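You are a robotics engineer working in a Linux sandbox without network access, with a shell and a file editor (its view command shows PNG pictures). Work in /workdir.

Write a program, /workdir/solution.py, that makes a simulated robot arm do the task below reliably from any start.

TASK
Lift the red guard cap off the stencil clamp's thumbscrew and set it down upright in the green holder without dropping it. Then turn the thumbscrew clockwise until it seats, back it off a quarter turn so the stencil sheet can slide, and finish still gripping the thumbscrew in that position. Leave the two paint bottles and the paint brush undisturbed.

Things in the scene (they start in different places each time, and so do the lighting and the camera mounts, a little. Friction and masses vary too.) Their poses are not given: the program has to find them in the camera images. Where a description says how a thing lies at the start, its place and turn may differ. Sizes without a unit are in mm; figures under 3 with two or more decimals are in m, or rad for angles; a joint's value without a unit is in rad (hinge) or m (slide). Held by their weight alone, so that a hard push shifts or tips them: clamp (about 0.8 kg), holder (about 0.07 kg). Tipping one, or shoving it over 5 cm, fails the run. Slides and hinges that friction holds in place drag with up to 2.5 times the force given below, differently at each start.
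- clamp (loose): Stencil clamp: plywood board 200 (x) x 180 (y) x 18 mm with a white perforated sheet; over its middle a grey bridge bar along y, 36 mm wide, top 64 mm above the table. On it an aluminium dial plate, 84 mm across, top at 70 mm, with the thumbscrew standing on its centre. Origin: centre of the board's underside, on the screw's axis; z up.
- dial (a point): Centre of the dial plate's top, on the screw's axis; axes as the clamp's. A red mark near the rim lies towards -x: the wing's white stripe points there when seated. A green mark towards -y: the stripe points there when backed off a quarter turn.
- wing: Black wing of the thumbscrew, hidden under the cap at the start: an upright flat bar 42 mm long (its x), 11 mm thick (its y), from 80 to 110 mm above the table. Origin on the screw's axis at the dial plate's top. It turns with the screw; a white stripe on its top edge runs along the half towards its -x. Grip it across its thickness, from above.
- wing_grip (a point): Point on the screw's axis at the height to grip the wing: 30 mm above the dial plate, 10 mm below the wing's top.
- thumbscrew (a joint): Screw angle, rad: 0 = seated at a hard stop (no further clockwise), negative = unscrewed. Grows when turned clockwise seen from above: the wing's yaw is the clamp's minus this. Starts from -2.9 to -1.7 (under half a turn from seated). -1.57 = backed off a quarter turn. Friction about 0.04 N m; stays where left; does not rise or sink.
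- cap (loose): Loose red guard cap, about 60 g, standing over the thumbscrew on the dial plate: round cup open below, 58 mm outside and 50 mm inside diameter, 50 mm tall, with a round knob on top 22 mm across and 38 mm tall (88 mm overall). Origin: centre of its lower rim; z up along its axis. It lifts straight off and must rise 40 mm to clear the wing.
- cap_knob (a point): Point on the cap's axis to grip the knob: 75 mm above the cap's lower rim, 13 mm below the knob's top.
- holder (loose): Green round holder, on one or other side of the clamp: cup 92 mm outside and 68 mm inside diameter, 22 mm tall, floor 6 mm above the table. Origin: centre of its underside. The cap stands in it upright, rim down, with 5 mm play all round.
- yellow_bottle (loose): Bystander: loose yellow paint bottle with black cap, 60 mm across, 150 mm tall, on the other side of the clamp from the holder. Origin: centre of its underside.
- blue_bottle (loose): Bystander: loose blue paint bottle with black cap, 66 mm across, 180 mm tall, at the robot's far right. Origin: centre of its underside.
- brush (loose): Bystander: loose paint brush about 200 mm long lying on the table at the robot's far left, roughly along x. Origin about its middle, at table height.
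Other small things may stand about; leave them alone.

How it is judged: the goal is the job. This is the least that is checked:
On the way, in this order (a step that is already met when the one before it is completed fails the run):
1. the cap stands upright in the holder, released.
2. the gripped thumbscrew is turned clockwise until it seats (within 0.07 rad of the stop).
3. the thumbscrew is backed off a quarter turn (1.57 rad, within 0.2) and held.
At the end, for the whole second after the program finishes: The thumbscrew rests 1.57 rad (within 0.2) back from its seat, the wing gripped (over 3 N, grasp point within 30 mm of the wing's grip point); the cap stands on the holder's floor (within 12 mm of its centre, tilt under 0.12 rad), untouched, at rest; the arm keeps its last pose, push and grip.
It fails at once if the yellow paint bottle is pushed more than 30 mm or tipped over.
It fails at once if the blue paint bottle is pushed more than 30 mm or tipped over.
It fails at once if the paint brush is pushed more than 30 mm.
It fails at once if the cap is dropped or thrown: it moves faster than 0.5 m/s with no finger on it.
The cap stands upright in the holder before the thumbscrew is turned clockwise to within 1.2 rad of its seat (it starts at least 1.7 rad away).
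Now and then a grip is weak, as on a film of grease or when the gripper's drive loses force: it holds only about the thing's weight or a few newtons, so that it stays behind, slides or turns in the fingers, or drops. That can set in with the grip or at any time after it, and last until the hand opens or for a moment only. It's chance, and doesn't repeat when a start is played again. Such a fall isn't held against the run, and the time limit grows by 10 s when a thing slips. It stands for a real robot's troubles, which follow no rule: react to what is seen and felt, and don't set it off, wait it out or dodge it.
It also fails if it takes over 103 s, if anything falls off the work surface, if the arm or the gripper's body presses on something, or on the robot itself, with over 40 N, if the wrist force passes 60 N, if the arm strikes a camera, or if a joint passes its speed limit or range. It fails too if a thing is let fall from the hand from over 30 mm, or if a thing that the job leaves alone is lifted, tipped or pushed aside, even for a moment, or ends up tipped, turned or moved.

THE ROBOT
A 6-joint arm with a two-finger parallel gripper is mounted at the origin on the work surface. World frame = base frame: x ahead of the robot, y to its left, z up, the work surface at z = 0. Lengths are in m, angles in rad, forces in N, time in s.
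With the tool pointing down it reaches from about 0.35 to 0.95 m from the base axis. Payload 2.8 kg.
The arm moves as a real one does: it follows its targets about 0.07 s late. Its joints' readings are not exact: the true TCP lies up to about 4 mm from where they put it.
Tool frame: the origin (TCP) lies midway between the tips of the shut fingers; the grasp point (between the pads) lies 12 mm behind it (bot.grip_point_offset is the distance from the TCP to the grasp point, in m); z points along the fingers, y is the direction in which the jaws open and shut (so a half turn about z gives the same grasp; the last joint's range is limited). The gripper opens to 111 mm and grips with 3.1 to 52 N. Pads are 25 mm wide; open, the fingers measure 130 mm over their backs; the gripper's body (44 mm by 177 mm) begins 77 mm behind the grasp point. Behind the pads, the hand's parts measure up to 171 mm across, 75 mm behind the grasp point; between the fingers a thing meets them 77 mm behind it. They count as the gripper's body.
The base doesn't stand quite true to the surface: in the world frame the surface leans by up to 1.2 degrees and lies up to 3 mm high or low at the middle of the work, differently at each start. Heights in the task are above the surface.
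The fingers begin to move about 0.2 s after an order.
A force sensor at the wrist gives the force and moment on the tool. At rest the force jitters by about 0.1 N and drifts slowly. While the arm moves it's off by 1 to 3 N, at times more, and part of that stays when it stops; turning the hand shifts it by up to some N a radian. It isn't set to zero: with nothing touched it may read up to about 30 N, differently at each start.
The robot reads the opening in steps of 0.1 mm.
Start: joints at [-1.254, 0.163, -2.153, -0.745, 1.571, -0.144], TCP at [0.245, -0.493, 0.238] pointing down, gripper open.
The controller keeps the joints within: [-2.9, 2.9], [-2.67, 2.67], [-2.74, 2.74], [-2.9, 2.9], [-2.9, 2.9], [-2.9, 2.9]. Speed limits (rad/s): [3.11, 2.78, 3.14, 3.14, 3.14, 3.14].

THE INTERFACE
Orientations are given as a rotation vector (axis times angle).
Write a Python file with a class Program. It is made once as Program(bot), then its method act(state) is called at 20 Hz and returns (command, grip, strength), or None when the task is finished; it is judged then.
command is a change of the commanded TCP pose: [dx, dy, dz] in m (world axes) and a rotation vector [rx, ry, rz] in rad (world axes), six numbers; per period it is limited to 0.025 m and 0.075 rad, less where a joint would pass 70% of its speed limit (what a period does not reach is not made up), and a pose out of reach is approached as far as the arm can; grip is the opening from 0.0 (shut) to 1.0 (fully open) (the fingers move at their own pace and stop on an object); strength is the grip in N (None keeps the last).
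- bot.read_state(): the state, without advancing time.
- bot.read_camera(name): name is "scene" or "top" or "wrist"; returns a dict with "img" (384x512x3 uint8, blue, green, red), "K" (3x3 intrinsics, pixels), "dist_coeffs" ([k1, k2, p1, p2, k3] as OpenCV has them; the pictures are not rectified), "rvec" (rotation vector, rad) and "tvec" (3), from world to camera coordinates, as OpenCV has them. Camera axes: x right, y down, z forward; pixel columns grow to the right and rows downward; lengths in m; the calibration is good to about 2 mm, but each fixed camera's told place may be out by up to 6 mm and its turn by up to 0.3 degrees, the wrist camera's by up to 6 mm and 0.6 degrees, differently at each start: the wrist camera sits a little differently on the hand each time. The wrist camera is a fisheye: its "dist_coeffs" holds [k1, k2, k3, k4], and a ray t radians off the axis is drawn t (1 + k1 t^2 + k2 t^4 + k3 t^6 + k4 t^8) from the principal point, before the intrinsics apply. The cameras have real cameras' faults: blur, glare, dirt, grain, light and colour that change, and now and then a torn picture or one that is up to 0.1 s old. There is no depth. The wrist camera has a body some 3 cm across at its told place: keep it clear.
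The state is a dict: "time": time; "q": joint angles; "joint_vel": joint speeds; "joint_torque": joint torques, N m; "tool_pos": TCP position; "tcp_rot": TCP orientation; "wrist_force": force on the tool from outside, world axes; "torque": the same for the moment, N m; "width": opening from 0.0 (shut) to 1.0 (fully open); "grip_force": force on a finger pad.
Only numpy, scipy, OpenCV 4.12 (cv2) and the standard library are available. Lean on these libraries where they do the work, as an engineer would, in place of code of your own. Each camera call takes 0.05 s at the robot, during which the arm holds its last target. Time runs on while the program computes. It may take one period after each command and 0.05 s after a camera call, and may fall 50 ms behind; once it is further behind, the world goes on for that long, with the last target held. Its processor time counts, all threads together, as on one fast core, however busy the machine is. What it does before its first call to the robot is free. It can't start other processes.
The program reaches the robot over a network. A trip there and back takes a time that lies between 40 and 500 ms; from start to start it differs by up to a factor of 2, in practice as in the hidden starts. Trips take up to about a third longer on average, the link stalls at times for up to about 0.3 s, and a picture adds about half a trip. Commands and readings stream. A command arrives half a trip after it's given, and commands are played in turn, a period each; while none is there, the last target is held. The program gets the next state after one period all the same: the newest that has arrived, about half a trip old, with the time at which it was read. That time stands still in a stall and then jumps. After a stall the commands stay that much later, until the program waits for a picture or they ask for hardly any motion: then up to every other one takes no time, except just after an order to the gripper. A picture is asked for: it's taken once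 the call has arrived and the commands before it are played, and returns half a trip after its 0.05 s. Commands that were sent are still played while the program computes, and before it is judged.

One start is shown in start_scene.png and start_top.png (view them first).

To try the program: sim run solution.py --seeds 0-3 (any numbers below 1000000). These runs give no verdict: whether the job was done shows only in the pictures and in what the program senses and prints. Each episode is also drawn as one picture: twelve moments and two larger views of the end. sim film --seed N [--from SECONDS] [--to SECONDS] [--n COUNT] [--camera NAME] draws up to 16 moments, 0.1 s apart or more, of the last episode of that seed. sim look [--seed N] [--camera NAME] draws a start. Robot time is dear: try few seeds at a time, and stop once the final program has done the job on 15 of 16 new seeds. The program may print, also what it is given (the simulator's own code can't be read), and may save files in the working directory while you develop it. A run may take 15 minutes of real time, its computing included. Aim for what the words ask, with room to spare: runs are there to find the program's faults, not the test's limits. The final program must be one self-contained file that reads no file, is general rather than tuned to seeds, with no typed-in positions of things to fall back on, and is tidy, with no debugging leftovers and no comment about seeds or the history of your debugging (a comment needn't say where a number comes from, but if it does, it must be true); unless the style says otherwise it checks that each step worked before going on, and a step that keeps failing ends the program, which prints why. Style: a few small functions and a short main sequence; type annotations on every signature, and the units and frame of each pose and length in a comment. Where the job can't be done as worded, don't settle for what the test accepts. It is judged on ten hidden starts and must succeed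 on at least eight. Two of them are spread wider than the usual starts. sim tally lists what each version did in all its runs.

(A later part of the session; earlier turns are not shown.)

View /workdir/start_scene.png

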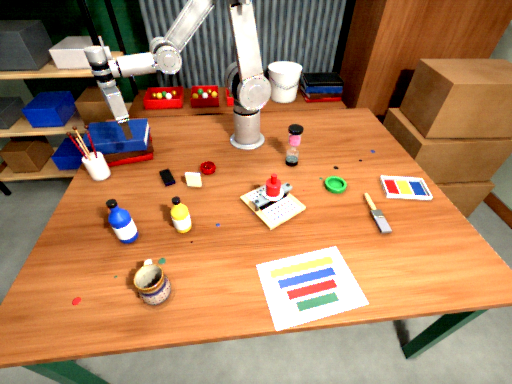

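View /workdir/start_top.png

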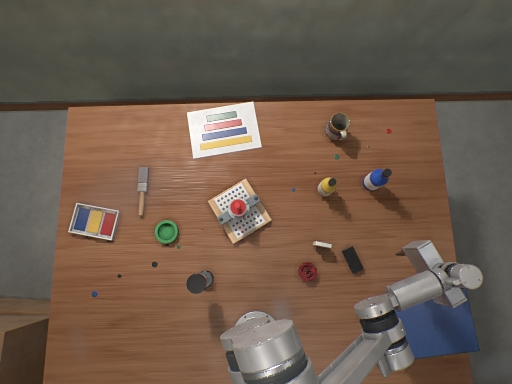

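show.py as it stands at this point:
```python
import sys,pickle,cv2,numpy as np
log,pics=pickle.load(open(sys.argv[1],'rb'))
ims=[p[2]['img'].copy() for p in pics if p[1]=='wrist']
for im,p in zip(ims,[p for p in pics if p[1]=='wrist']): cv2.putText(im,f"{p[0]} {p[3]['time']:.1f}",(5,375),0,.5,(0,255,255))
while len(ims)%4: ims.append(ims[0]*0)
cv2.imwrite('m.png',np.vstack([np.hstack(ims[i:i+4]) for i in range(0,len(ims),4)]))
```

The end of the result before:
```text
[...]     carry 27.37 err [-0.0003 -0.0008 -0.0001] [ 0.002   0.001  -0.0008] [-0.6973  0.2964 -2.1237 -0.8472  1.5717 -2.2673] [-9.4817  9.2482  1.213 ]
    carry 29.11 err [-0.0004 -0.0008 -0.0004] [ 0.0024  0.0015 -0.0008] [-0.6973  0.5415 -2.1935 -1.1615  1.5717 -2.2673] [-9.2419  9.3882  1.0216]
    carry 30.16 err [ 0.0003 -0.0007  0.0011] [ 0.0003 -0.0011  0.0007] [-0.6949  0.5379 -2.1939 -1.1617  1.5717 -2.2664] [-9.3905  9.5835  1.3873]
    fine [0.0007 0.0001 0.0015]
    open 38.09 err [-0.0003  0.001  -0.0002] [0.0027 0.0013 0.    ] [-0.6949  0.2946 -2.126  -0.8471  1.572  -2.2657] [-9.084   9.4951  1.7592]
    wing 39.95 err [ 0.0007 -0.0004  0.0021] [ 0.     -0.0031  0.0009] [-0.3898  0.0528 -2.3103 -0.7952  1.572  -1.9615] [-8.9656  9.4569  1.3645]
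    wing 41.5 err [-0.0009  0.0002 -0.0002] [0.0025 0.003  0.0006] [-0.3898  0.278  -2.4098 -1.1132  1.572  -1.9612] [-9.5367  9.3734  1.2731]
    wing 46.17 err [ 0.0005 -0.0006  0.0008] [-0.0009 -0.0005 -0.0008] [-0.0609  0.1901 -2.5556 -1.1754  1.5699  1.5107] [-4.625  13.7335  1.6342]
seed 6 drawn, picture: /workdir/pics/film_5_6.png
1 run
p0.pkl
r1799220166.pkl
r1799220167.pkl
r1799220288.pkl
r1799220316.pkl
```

```bash
cd /workdir; python3 show.py d/r1799220288.pkl; cp m.png m2.png; python3 show.py d/r1799220316.pkl; cat > lg.py <<'E'
import sys,pickle,numpy as np
np.set_printoptions(precision=4, suppress=True, linewidth=200)
log,pics=pickle.load(open(sys.argv[1],'rb'))
for tag,st,p,y in log:
    if tag in sys.argv[2:]: print(tag,f"{st['time']:.2f}",np.round(1000*np.array(p),1),np.round(1000*st['tool_pos'],1),st['wrist_force'].round(1),st['torque'].round(2),f"{st['width']*111:.1f} {st['grip_force']:.1f}")
E
python3 lg.py d/r1799220288.pkl close place open | awk 'NR<28 || NR>65' | head -110
```

View /workdir/m.png

View /workdir/m2.png

```text
close 20.68 [557.  -67.3 134.7] [557.1 -67.2 135.4] [-7.9  0.7 -3.7] [ 0.05  0.26 -0.06] 50.0 0.0
close 20.77 [557.  -67.3 134.7] [557.2 -67.3 135.4] [-7.8  0.8 -3.7] [ 0.06  0.25 -0.07] 50.0 0.0
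close 20.82 [557.  -67.3 134.7] [557.2 -67.3 135.5] [-7.9  0.8 -3.8] [ 0.07  0.27 -0.07] 50.0 0.0
close 20.87 [557.  -67.3 134.7] [557.2 -67.3 135.5] [-7.7  0.7 -3.7] [ 0.06  0.26 -0.06] 50.0 0.0
close 20.92 [557.  -67.3 134.7] [557.2 -67.3 135.5] [-7.9  0.7 -3.8] [ 0.06  0.26 -0.06] 50.0 0.0
close 20.94 [557.  -67.3 134.7] [557.2 -67.3 135.5] [-7.9  0.8 -3.8] [ 0.07  0.26 -0.07] 50.0 0.0
close 20.97 [557.  -67.3 134.7] [557.3 -67.3 135.5] [-7.8  0.8 -3.7] [ 0.06  0.26 -0.07] 50.0 0.0
close 21.02 [557.  -67.3 134.7] [557.3 -67.3 135.5] [-7.9  0.8 -3.8] [ 0.06  0.27 -0.07] 50.0 0.0
close 21.12 [557.  -67.3 134.7] [557.3 -67.3 135.5] [-8.   0.9 -3.7] [ 0.05  0.27 -0.07] 45.7 0.0
close 21.17 [557.  -67.3 134.7] [557.3 -67.3 135.5] [-8.1  0.9 -3.6] [ 0.06  0.27 -0.07] 40.5 0.0
close 21.22 [557.  -67.3 134.7] [557.3 -67.3 135.5] [-7.9  0.8 -3.6] [ 0.06  0.26 -0.07] 34.6 0.0
close 21.25 [557.  -67.3 134.7] [557.3 -67.3 135.5] [-8.   0.8 -3.6] [ 0.05  0.26 -0.07] 30.6 0.0
close 21.29 [557.  -67.3 134.7] [557.3 -67.3 135.5] [-8.2  0.5 -3.4] [ 0.05  0.28 -0.06] 25.5 0.0
close 21.35 [557.  -67.3 134.7] [557.3 -67.1 135.5] [-7.8  0.7 -2.7] [ 0.05  0.26 -0.06] 21.7 12.0
close 21.43 [557.  -67.3 134.7] [557.3 -67.1 135.5] [-7.9  0.8 -2.9] [ 0.04  0.26 -0.07] 21.7 12.0
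close 21.48 [557.  -67.3 134.7] [557.3 -67.1 135.5] [-7.7  0.8 -2.9] [ 0.04  0.27 -0.06] 21.7 12.0
close 21.52 [557.  -67.3 134.7] [557.3 -67.1 135.5] [-7.9  0.8 -2.9] [ 0.05  0.26 -0.08] 21.7 12.0
close 21.57 [557.  -67.3 134.7] [557.3 -67.1 135.5] [-7.8  0.7 -2.9] [ 0.04  0.27 -0.07] 21.7 12.0
close 21.62 [557.  -67.3 134.7] [557.3 -67.1 135.5] [-7.8  0.9 -2.9] [ 0.04  0.26 -0.06] 21.7 12.0
close 21.64 [557.  -67.3 134.7] [557.3 -67.1 135.5] [-7.9  0.8 -3. ] [ 0.05  0.26 -0.06] 21.7 12.0
close 21.69 [557.  -67.3 134.7] [557.3 -67.1 135.5] [-7.9  0.8 -2.8] [ 0.05  0.26 -0.07] 21.7 12.0
close 21.72 [557.  -67.3 134.7] [557.3 -67.1 135.5] [-7.9  0.9 -3. ] [ 0.05  0.27 -0.07] 21.7 12.0
close 21.77 [557.  -67.3 134.7] [557.3 -67.1 135.5] [-7.8  0.9 -2.9] [ 0.05  0.27 -0.07] 21.7 12.0
close 21.88 [557.  -67.3 134.7] [557.3 -67.1 135.5] [-7.8  0.8 -2.9] [ 0.04  0.26 -0.07] 21.7 12.0
close 21.93 [557.  -67.3 134.7] [557.3 -67.1 135.5] [-7.9  0.8 -2.8] [ 0.05  0.27 -0.06] 21.7 12.0
close 21.97 [557.  -67.3 134.7] [557.3 -67.1 135.5] [-7.8  0.8 -2.7] [ 0.04  0.26 -0.07] 21.7 12.0
place 29.38 [545.4 196.  100.4] [544.9 195.5 101.1] [-7.9  0.6 -4.4] [ 0.06  0.26 -0.06] 21.7 12.0
place 31.37 [545.4 196.   80.9] [546.9 195.9  85.4] [-8.   0.6 -4.4] [ 0.05  0.27 -0.06] 21.7 12.0
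place 31.43 [545.4 196.   80.4] [546.9 195.9  84.8] [-7.7  0.8 -4.5] [ 0.06  0.27 -0.06] 21.7 12.0
place 31.48 [545.4 196.   79.9] [547.  195.9  84.3] [-7.9  0.8 -4.4] [ 0.05  0.27 -0.08] 21.7 12.0
place 31.52 [545.4 196.   79.4] [546.8 195.9  83.8] [-8.1  0.7 -3.9] [ 0.05  0.28 -0.07] 21.7 12.0
place 31.57 [545.4 196.   78.9] [546.3 195.8  83. ] [-8.1  0.6 -4.5] [ 0.05  0.27 -0.07] 21.7 12.0
place 31.62 [545.4 196.   78.4] [546.  195.7  82.3] [-8.   0.6 -4.2] [ 0.05  0.27 -0.06] 21.7 12.0
place 31.68 [545.4 196.   77.9] [545.8 195.7  81.6] [-8.2  0.9 -3.9] [ 0.05  0.26 -0.07] 21.7 12.0
place 31.73 [545.4 196.   77.4] [545.8 195.7  81.1] [-8.   1.  -4.4] [ 0.05  0.27 -0.08] 21.7 12.0
place 31.73 [545.4 196.   76.9] [545.8 195.7  81.1] [-8.   1.  -4.4] [ 0.05  0.27 -0.08] 21.7 12.0
place 31.77 [545.4 196.   76.4] [545.7 195.6  80.6] [-8.   0.8 -4.3] [ 0.06  0.26 -0.06] 21.7 12.0
place 31.87 [545.4 196.   75.9] [545.7 195.6  79.6] [-7.7  0.6 -4.6] [ 0.06  0.26 -0.06] 21.7 12.0
place 31.92 [545.4 196.   75.4] [545.6 195.6  79.1] [-7.8  0.5 -4.4] [ 0.05  0.26 -0.07] 21.7 12.0
place 31.98 [545.4 196.   74.9] [545.6 195.6  78.5] [-7.9  0.5 -4.3] [ 0.06  0.27 -0.06] 21.7 12.0
place 32.02 [545.4 196.   74.4] [545.6 195.6  78. ] [-7.7  0.9 -4.1] [ 0.06  0.27 -0.07] 21.7 12.0
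place 32.07 [545.4 196.   73.9] [545.6 195.6  77.5] [-8.2  0.6 -4.4] [ 0.05  0.27 -0.07] 21.7 12.0
place 32.11 [545.4 196.   73.4] [545.6 195.6  77.1] [-8.3  0.3 -4.5] [ 0.05  0.29 -0.07] 21.7 12.0
place 32.15 [545.4 196.   72.9] [545.6 195.6  76.7] [-8.1  0.8 -4.9] [ 0.06  0.27 -0.07] 21.7 12.0
place 32.22 [545.4 196.   72.4] [545.6 195.6  76. ] [-8.1  0.7 -4.5] [ 0.05  0.28 -0.08] 21.7 12.0
place 32.27 [545.4 196.   71.9] [545.6 195.6  75.5] [-8.   0.7 -4.6] [ 0.07  0.28 -0.07] 21.7 12.0
place 32.32 [545.4 196.   71.4] [545.5 195.6  75. ] [-7.8  0.9 -4.7] [ 0.07  0.28 -0.07] 21.7 12.0
place 32.38 [545.4 196.   70.9] [545.5 195.6  74.4] [-7.8  0.9 -4.6] [ 0.07  0.26 -0.07] 21.7 12.0
place 32.42 [545.4 196.   70.4] [545.5 195.6  74. ] [-7.9  0.9 -4.7] [ 0.07  0.27 -0.07] 21.7 12.0
place 32.47 [545.4 196.   69.9] [545.5 195.6  73.5] [-8.   1.  -4.9] [ 0.07  0.27 -0.07] 21.7 12.0
place 32.52 [545.4 196.   69.4] [545.5 195.6  72.9] [-8.4  0.8 -4.8] [ 0.06  0.26 -0.08] 21.7 12.0
place 32.57 [545.4 196.   68.9] [545.5 195.6  72.5] [-8.   0.6 -4.6] [ 0.07  0.27 -0.06] 21.7 12.0
place 32.62 [545.4 196.   68.4] [545.5 195.6  72. ] [-8.2  0.7 -4.4] [ 0.06  0.26 -0.06] 21.7 12.0
place 32.65 [545.4 196.   67.9] [545.5 195.6  71.7] [-8.1  1.  -4.4] [ 0.06  0.26 -0.07] 21.7 12.0
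place 32.70 [545.4 196.   67.4] [545.5 195.6  71.2] [-7.7  0.8 -3.9] [ 0.06  0.27 -0.06] 21.7 12.0
place 32.77 [545.4 196.   66.9] [546.  195.7  71. ] [-10.6   0.3   5.9] [-0.06  0.89 -0.07] 21.7 12.0
place 32.80 [545.4 196.   66.9] [546.2 195.7  71. ] [-11.1   0.3   8.1] [-0.07  1.01 -0.06] 21.7 12.0
place 32.85 [545.4 196.   66.9] [546.5 195.8  70.9] [-12.5   0.   11.3] [-0.11  1.23 -0.07] 21.7 12.0
place 32.88 [545.4 196.   66.9] [546.6 195.9  70.9] [-12.9  -0.2  13.1] [-0.13  1.36 -0.06] 21.7 12.1
place 32.92 [545.4 196.   66.9] [546.9 195.9  70.9] [-13.7  -0.9  16.1] [-0.17  1.54 -0.06] 21.8 12.1
place 33.00 [545.4 196.   66.9] [547.4 196.   70.7] [-15.1  -0.8  22.3] [-0.19  1.82 -0.07] 21.8 12.1
place 33.03 [545.4 196.   66.9] [547.5 196.1  70.6] [-14.6  -0.1  20.1] [-0.1   1.75 -0.06] 21.8 12.1
place 33.08 [545.4 196.   66.9] [547.5 196.1  70.3] [-14.6   0.2  20.3] [ 0.01  1.68 -0.07] 21.8 12.1
place 33.16 [545.4 196.   66.9] [547.5 196.1  70. ] [-12.9   1.1  19.9] [ 0.12  1.42 -0.06] 21.8 12.1
place 33.21 [545.4 196.   66.9] [547.5 196.1  70. ] [-13.1   1.1  19.9] [ 0.12  1.41 -0.06] 21.8 12.1
place 33.26 [545.4 196.   66.9] [547.5 196.1  70. ] [-13.1   1.   20.1] [ 0.12  1.41 -0.07] 21.8 12.1
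place 33.31 [545.4 196.   66.9] [547.5 196.1  70. ] [-13.    1.   19.9] [ 0.13  1.41 -0.06] 21.8 12.1
place 33.36 [545.4 196.   66.9] [547.5 196.1  70. ] [-13.   1.  20.] [ 0.13  1.41 -0.08] 21.8 12.1
place 33.41 [545.4 196.   66.9] [547.5 196.1  70. ] [-13.1   1.   20. ] [ 0.12  1.42 -0.07] 21.8 12.1
place 33.44 [545.4 196.   66.9] [547.5 196.1  70. ] [-13.1   1.   20. ] [ 0.12  1.41 -0.08] 21.8 12.1
place 33.52 [545.4 196.   66.9] [547.5 196.1  70. ] [-12.9   1.   20. ] [ 0.12  1.41 -0.07] 21.8 12.1
place 33.57 [545.4 196.   66.9] [547.5 196.1  70. ] [-13.    1.   19.9] [ 0.12  1.42 -0.07] 21.8 12.1
place 33.60 [545.4 196.   66.9] [547.5 196.1  70. ] [-13.2   0.9  20. ] [ 0.11  1.41 -0.07] 21.8 12.1
place 33.67 [545.4 196.   66.9] [547.5 196.1  70. ] [-13.    1.   19.9] [ 0.12  1.4  -0.07] 21.8 12.1
place 33.73 [545.4 196.   66.9] [547.5 196.1  70. ] [-13.    1.1  19.9] [ 0.12  1.41 -0.06] 21.8 12.1
place 33.76 [545.4 196.   66.9] [547.5 196.1  70. ] [-13.1   1.   19.9] [ 0.12  1.42 -0.08] 21.8 12.1
open 34.34 [545.4 196.   66.9] [547.5 196.1  70. ] [-13.    1.1  20. ] [ 0.13  1.41 -0.07] 21.8 12.1
open 34.39 [545.4 196.   66.9] [547.5 196.1  70. ] [-13.1   1.   19.9] [ 0.12  1.42 -0.07] 21.8 12.1
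open 34.44 [545.4 196.   66.9] [547.5 196.1  70. ] [-12.9   0.9  19.9] [ 0.12  1.42 -0.07] 21.8 12.1
open 34.49 [545.4 196.   66.9] [547.5 196.1  70. ] [-13.1   0.9  20. ] [ 0.12  1.41 -0.07] 21.8 12.1
open 34.53 [545.4 196.   66.9] [547.5 196.1  70. ] [-13.   1.  20.] [ 0.12  1.42 -0.06] 21.8 12.1
open 34.58 [545.4 196.   66.9] [547.5 196.1  70. ] [-12.9   1.   20.1] [ 0.12  1.41 -0.07] 21.8 12.1
open 34.63 [545.4 196.   66.9] [547.5 196.1  70. ] [-13.   1.  20.] [ 0.13  1.4  -0.06] 21.8 12.1
open 34.71 [545.4 196.   66.9] [547.1 195.9  69.6] [-9.2  0.3 -5.8] [ 0.03  0.37 -0.07] 22.7 0.0
open 34.75 [545.4 196.   66.9] [547.  195.9  69.3] [-8.3  0.6 -5. ] [ 0.03  0.3  -0.06] 25.9 0.0
open 34.80 [545.4 196.   66.9] [546.8 195.9  68.9] [-8.4  1.1 -4.7] [ 0.06  0.3  -0.07] 31.2 0.0
open 34.84 [545.4 196.   66.9] [546.7 195.9  68.6] [-8.4  0.8 -4.6] [ 0.05  0.28 -0.06] 36.1 0.0
open 34.88 [545.4 196.   66.9] [546.7 195.8  68.5] [-7.7  0.4 -4.1] [ 0.06  0.27 -0.06] 40.1 0.0
open 34.92 [545.4 196.   66.9] [546.6 195.8  68.4] [-7.7  0.6 -4. ] [ 0.05  0.26 -0.07] 45.1 0.0
open 35.01 [545.4 196.   66.9] [546.6 195.8  68.4] [-7.6  0.5 -4. ] [ 0.06  0.26 -0.07] 49.2 0.0
open 35.03 [545.4 196.   66.9] [546.6 195.8  68.4] [-7.6  0.7 -3.9] [ 0.06  0.26 -0.06] 49.5 0.0
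open 35.08 [545.4 196.   66.9] [546.5 195.8  68.3] [-7.7  0.6 -3.7] [ 0.06  0.24 -0.07] 49.9 0.0
open 35.16 [545.4 196.   66.9] [546.  195.7  67.8] [-8.   0.9 -3.8] [ 0.06  0.27 -0.08] 50.0 0.0
open 35.19 [545.4 196.   66.9] [545.9 195.7  67.7] [-8.   0.7 -3.8] [ 0.05  0.27 -0.07] 50.0 0.0
open 35.24 [545.4 196.   66.9] [545.8 195.7  67.6] [-7.9  0.6 -3.9] [ 0.04  0.27 -0.07] 50.0 0.0
open 35.29 [545.4 196.   66.9] [545.7 195.7  67.5] [-7.9  0.7 -3.8] [ 0.05  0.27 -0.07] 50.0 0.0
open 35.34 [545.4 196.   68.5] [545.7 195.6  67.4] [-7.8  0.6 -4.1] [ 0.06  0.25 -0.06] 50.0 0.0
open 35.39 [545.4 196.   73.5] [545.6 195.6  67.4] [-8.   0.7 -3.8] [ 0.06  0.27 -0.06] 50.0 0.0
open 35.43 [545.4 196.   81.4] [545.6 195.6  67.3] [-7.9  0.5 -3.9] [ 0.06  0.27 -0.07] 50.0 0.0
open 35.48 [545.3 196.   91.9] [545.5 195.6  67.3] [-7.9  0.7 -3.9] [ 0.06  0.27 -0.07] 50.0 0.0
open 35.55 [545.3 195.9 104.5] [545.5 195.6  67.3] [-7.9  0.7 -3.7] [ 0.05  0.26 -0.07] 50.0 0.0
open 35.59 [545.3 195.9 118.6] [545.2 195.5  67. ] [-7.4  0.9 -3.6] [ 0.05  0.25 -0.07] 50.0 0.0
open 35.64 [545.2 195.9 133.4] [543.9 195.3  66. ] [-8.   0.8 -4.3] [ 0.07  0.26 -0.07] 50.0 0.0
open 35.70 [545.2 195.9 148.2] [541.7 194.8  67.2] [-7.7  1.  -5.8] [ 0.08  0.26 -0.06] 50.0 0.0
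open 35.74 [545.1 195.8 162.3] [540.4 194.5  71.5] [-7.3  1.4 -6. ] [ 0.07  0.24 -0.06] 50.0 0.0
open 35.79 [545.1 195.8 174.9] [539.2 194.3  80.2] [-5.7  1.4 -5.4] [ 0.07  0.23 -0.07] 50.0 0.0
open 35.83 [545.1 195.8 185.5] [538.3 194.1  87.8] [-6.5  0.6 -5. ] [ 0.06  0.22 -0.07] 50.0 0.0
open 35.88 [545.1 195.7 193.4] [537.1 193.8 101.2] [-8.1 -1.3 -5.5] [ 0.06  0.29 -0.07] 50.0 0.0
open 35.96 [545.1 195.7 198.3] [538.  194.  127.9] [-7.3 -1.8 -4. ] [ 0.07  0.25 -0.07] 50.0 0.0
open 36.01 [545.  195.7 200. ] [539.1 194.3 144.4] [-7.3 -1.3 -3.3] [ 0.07  0.25 -0.06] 50.0 0.0
```

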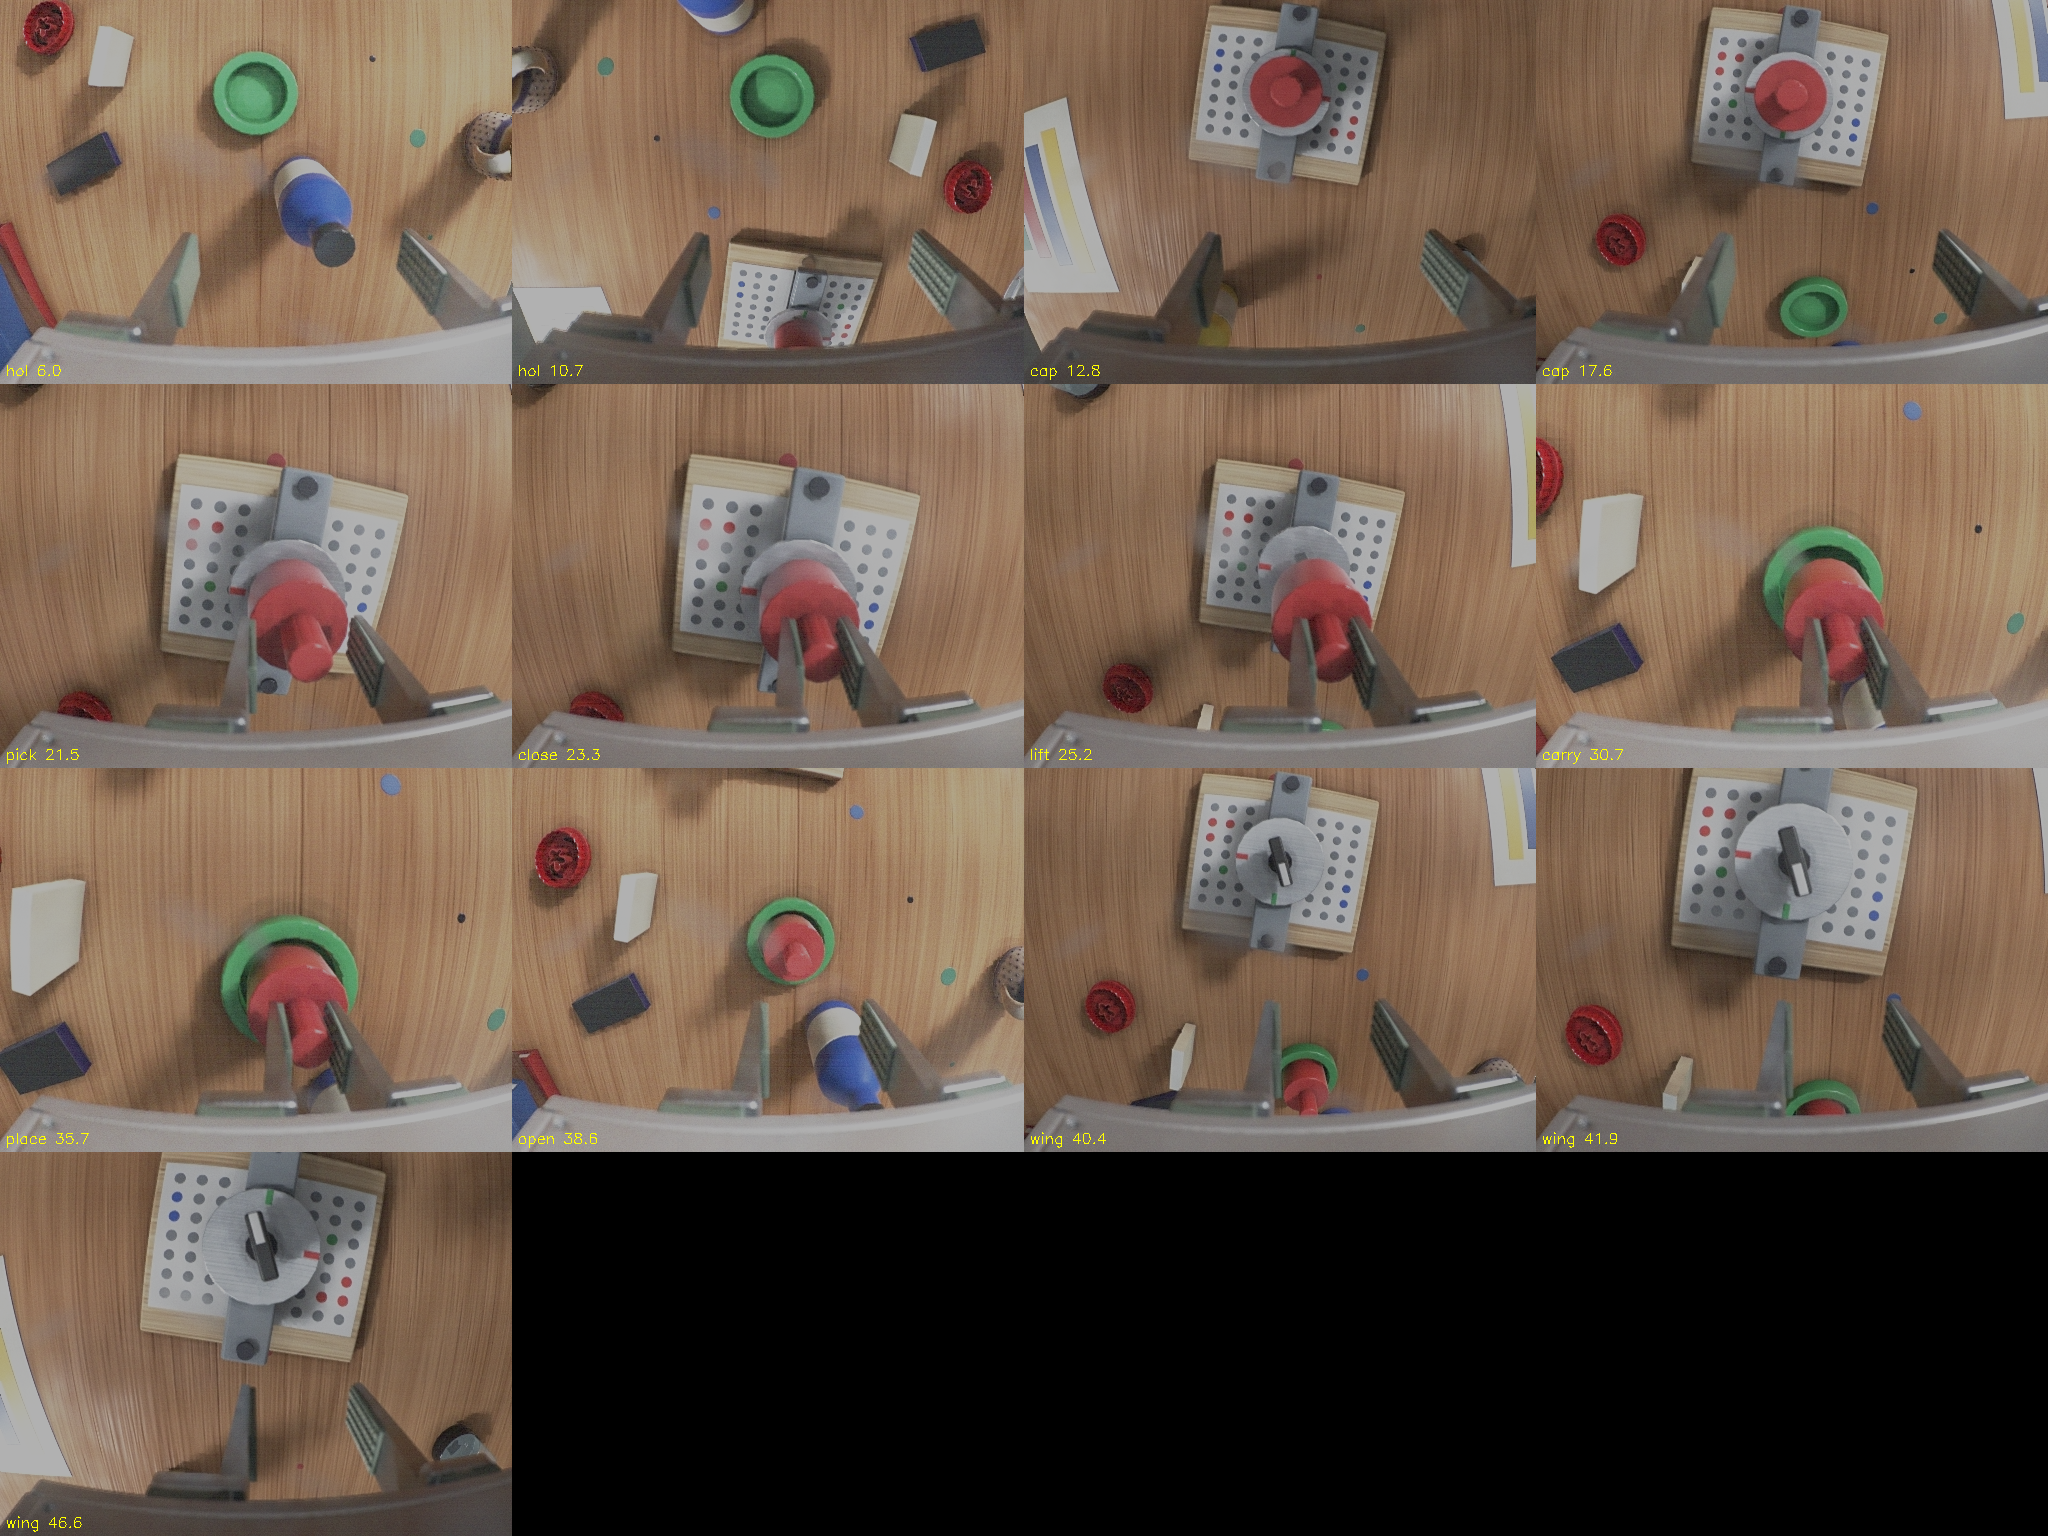

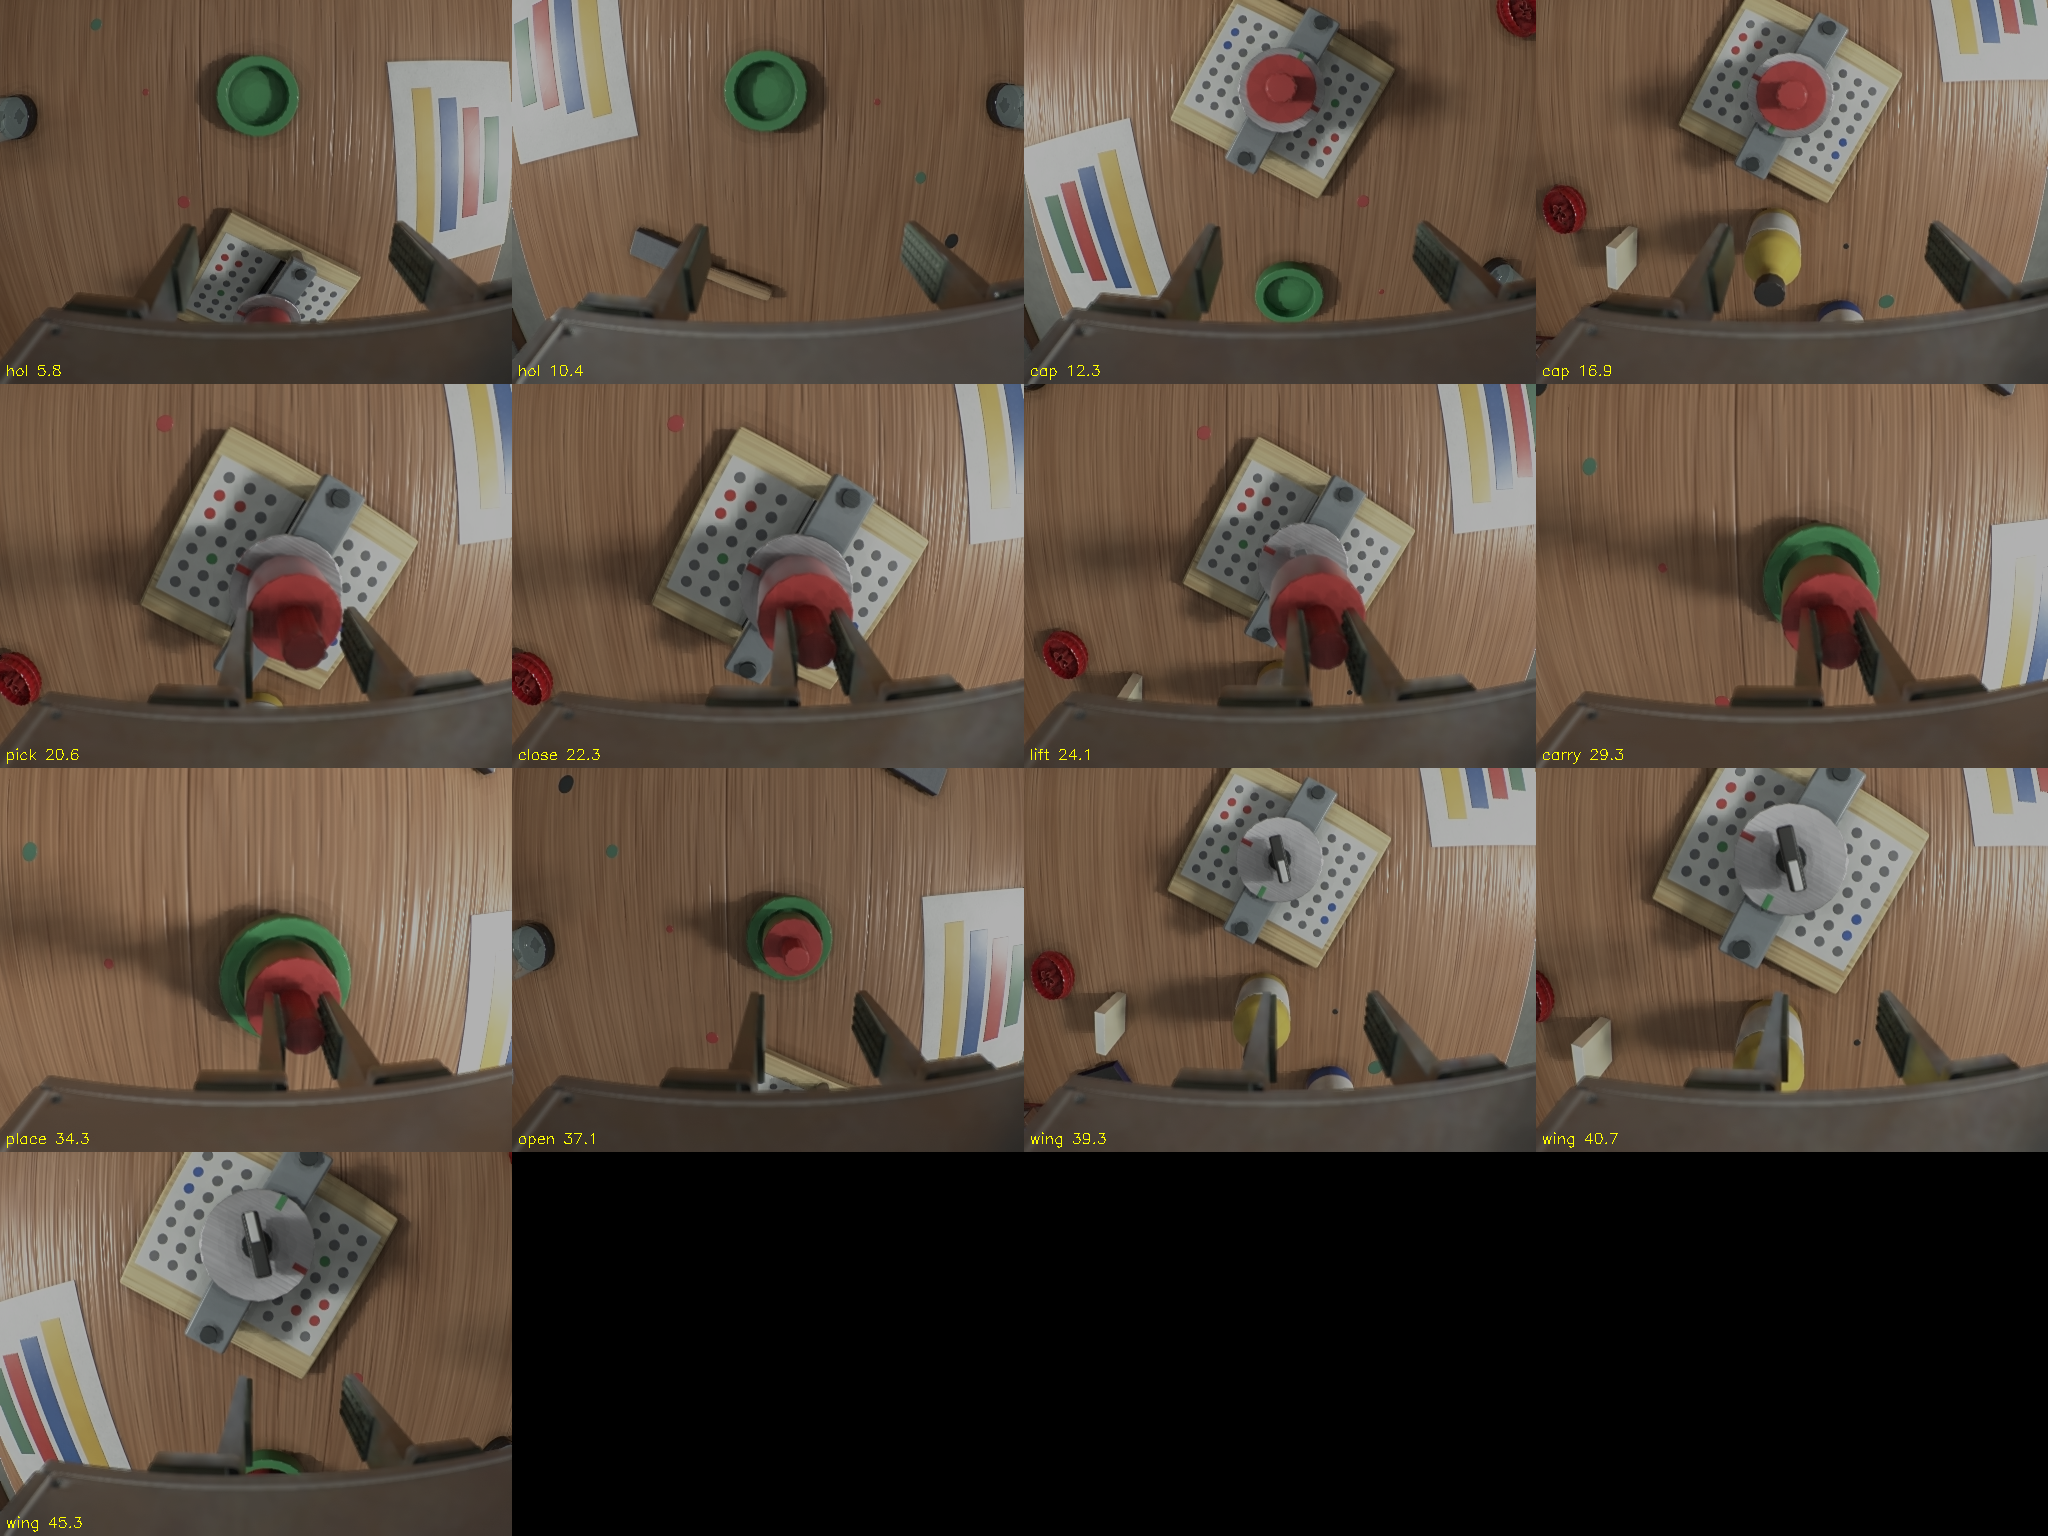

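```bash
cd /workdir; cat > t2.py <<'E'
import pickle,cv2,numpy as np
def project(c,P):
    f=cv2.fisheye.projectPoints if len(c['dist_coeffs'])==4 else cv2.projectPoints
    return f(P.reshape(-1,1,3),c['rvec'],c['tvec'],c['K'],c['dist_coeffs'])[0].reshape(*P.shape[:-1],2).astype(np.float32)
rows=[]
for f,xy in (('d/r1799220288.pkl',(.5565,-.0675)),('d/r1799220316.pkl',(.4587,-.0292))):
    log,pics=pickle.load(open(f,'rb')); row=[]
    for z in (.11,.07):
      for p in pics[-2:]:
        g=np.arange(-200,200)*.00025; X,Y=np.meshgrid(g+xy[0],g+xy[1]); m=project(p[2],np.dstack([X,Y,X*0+z]))
        im=cv2.remap(p[2]['img'],m,None,cv2.INTER_CUBIC)
        for r in (10,20,30,40): cv2.circle(im,(200,200),r*4,(0,255,255),1)
        row.append(im)
    rows.append(np.hstack(row))
cv2.imwrite('m.png',np.vstack(rows))
# hourglass height
log,pics=pickle.load(open('d/r1799220316.pkl','rb'))
cv2.imwrite('m2.png',cv2.resize(np.hstack([pics[0][2]['img'],pics[1][2]['img']]),None,fx=2,fy=2))
E
python3 t2.py
```

View /workdir/m.png

View /workdir/m2.png

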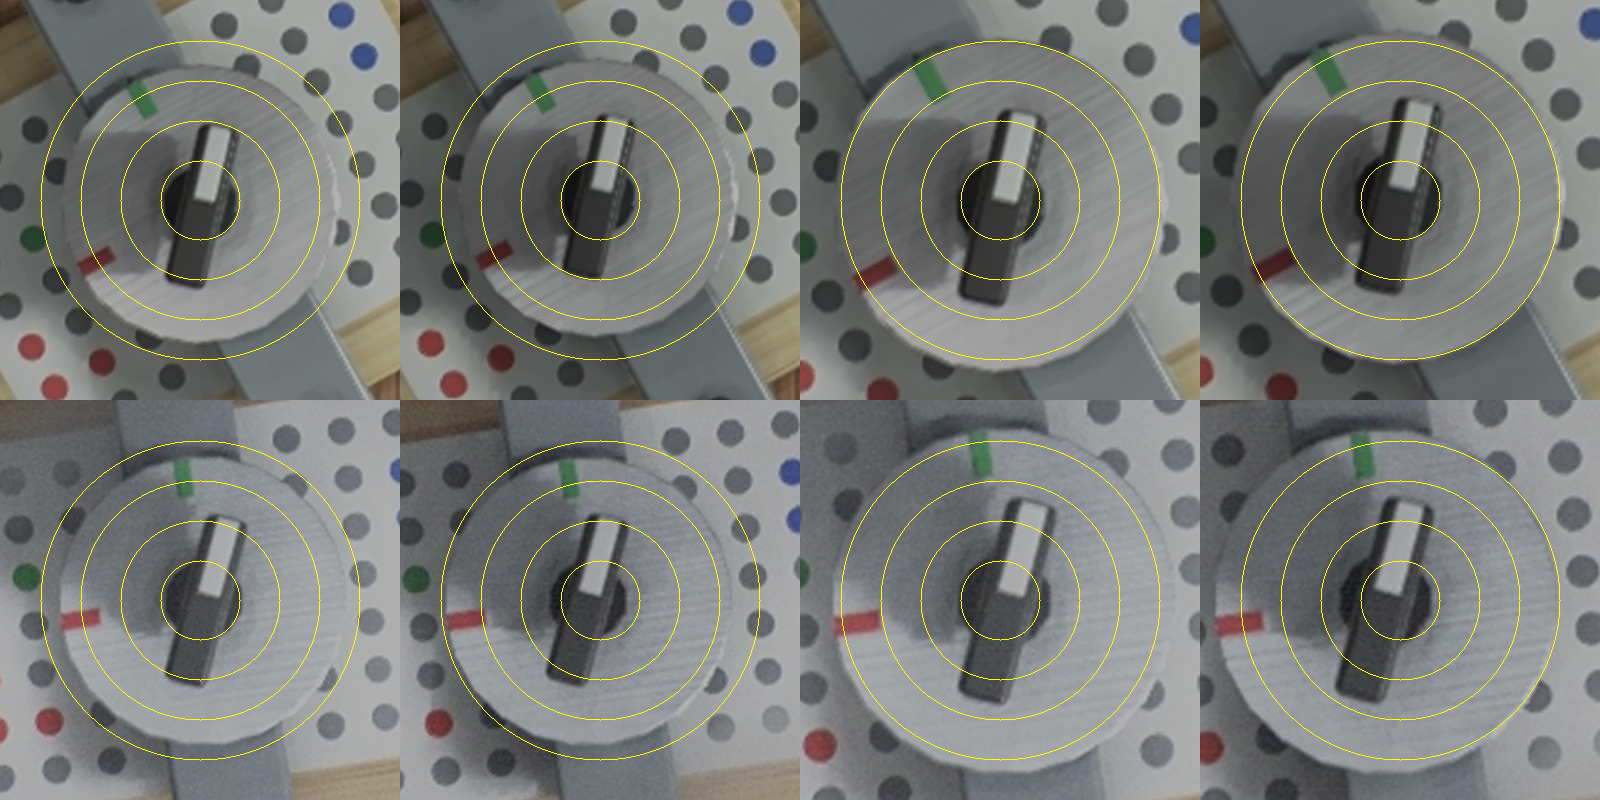

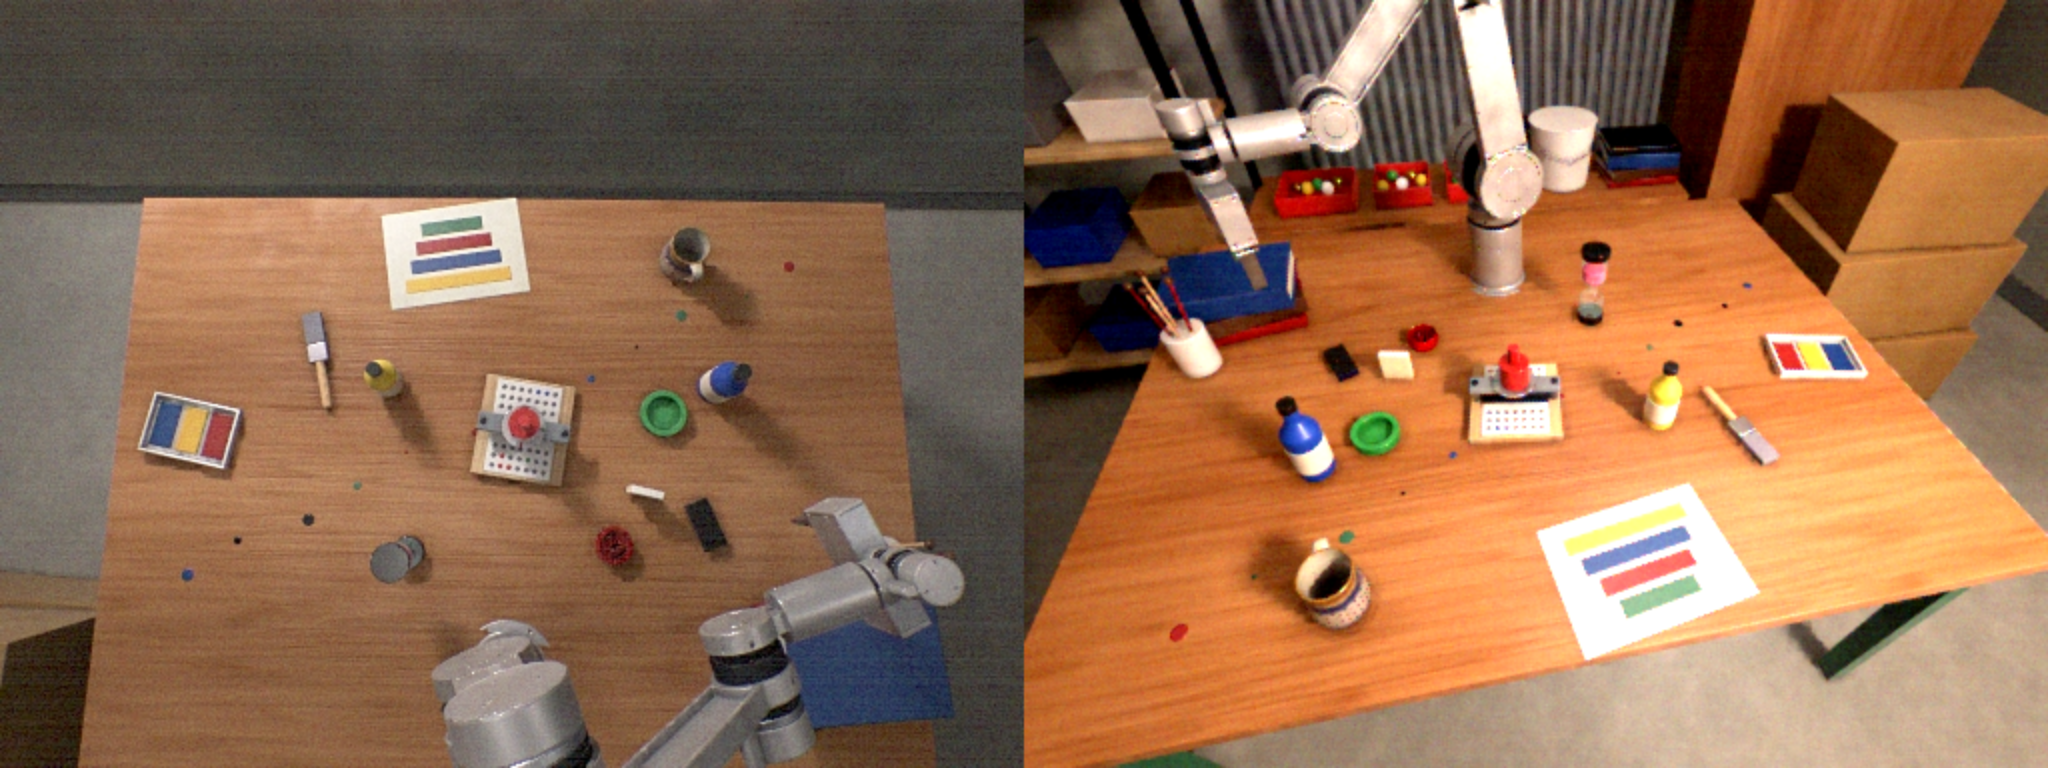

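```bash
cd /workdir; cat > t3.py <<'E'
exec(open('probe1.py').read())
log,pics=pickle.load(open('d/r1799220316.pkl','rb'))
a,b=pics[0][2],pics[1][2]
for n,p,q in (('hourglass',(195.5,282),(286.5,124)),('mug',(345,124),(150,286)),('blue',(371,187),(131,202)),('brushpot',(467,273),(60,140))):
    o1,d1=rays(a,p);o2,d2=rays(b,q)
    t=np.linalg.lstsq(np.c_[d1[0],-d2[0]],o2-o1,rcond=None)[0]; print(n,o1+t[0]*d1[0],o2+t[1]*d2[0])
E
python3 t3.py
```

```text
hourglass [0.2151 0.1886 0.1923] [0.217  0.1972 0.1938]
mug [ 0.8074 -0.3506  0.09  ] [ 0.8074 -0.3506  0.09  ]
blue [ 0.5444 -0.4132  0.1678] [ 0.5443 -0.412   0.1674]
brushpot [ 0.2567 -0.6788  0.2466] [ 0.2558 -0.6743  0.2437]
```

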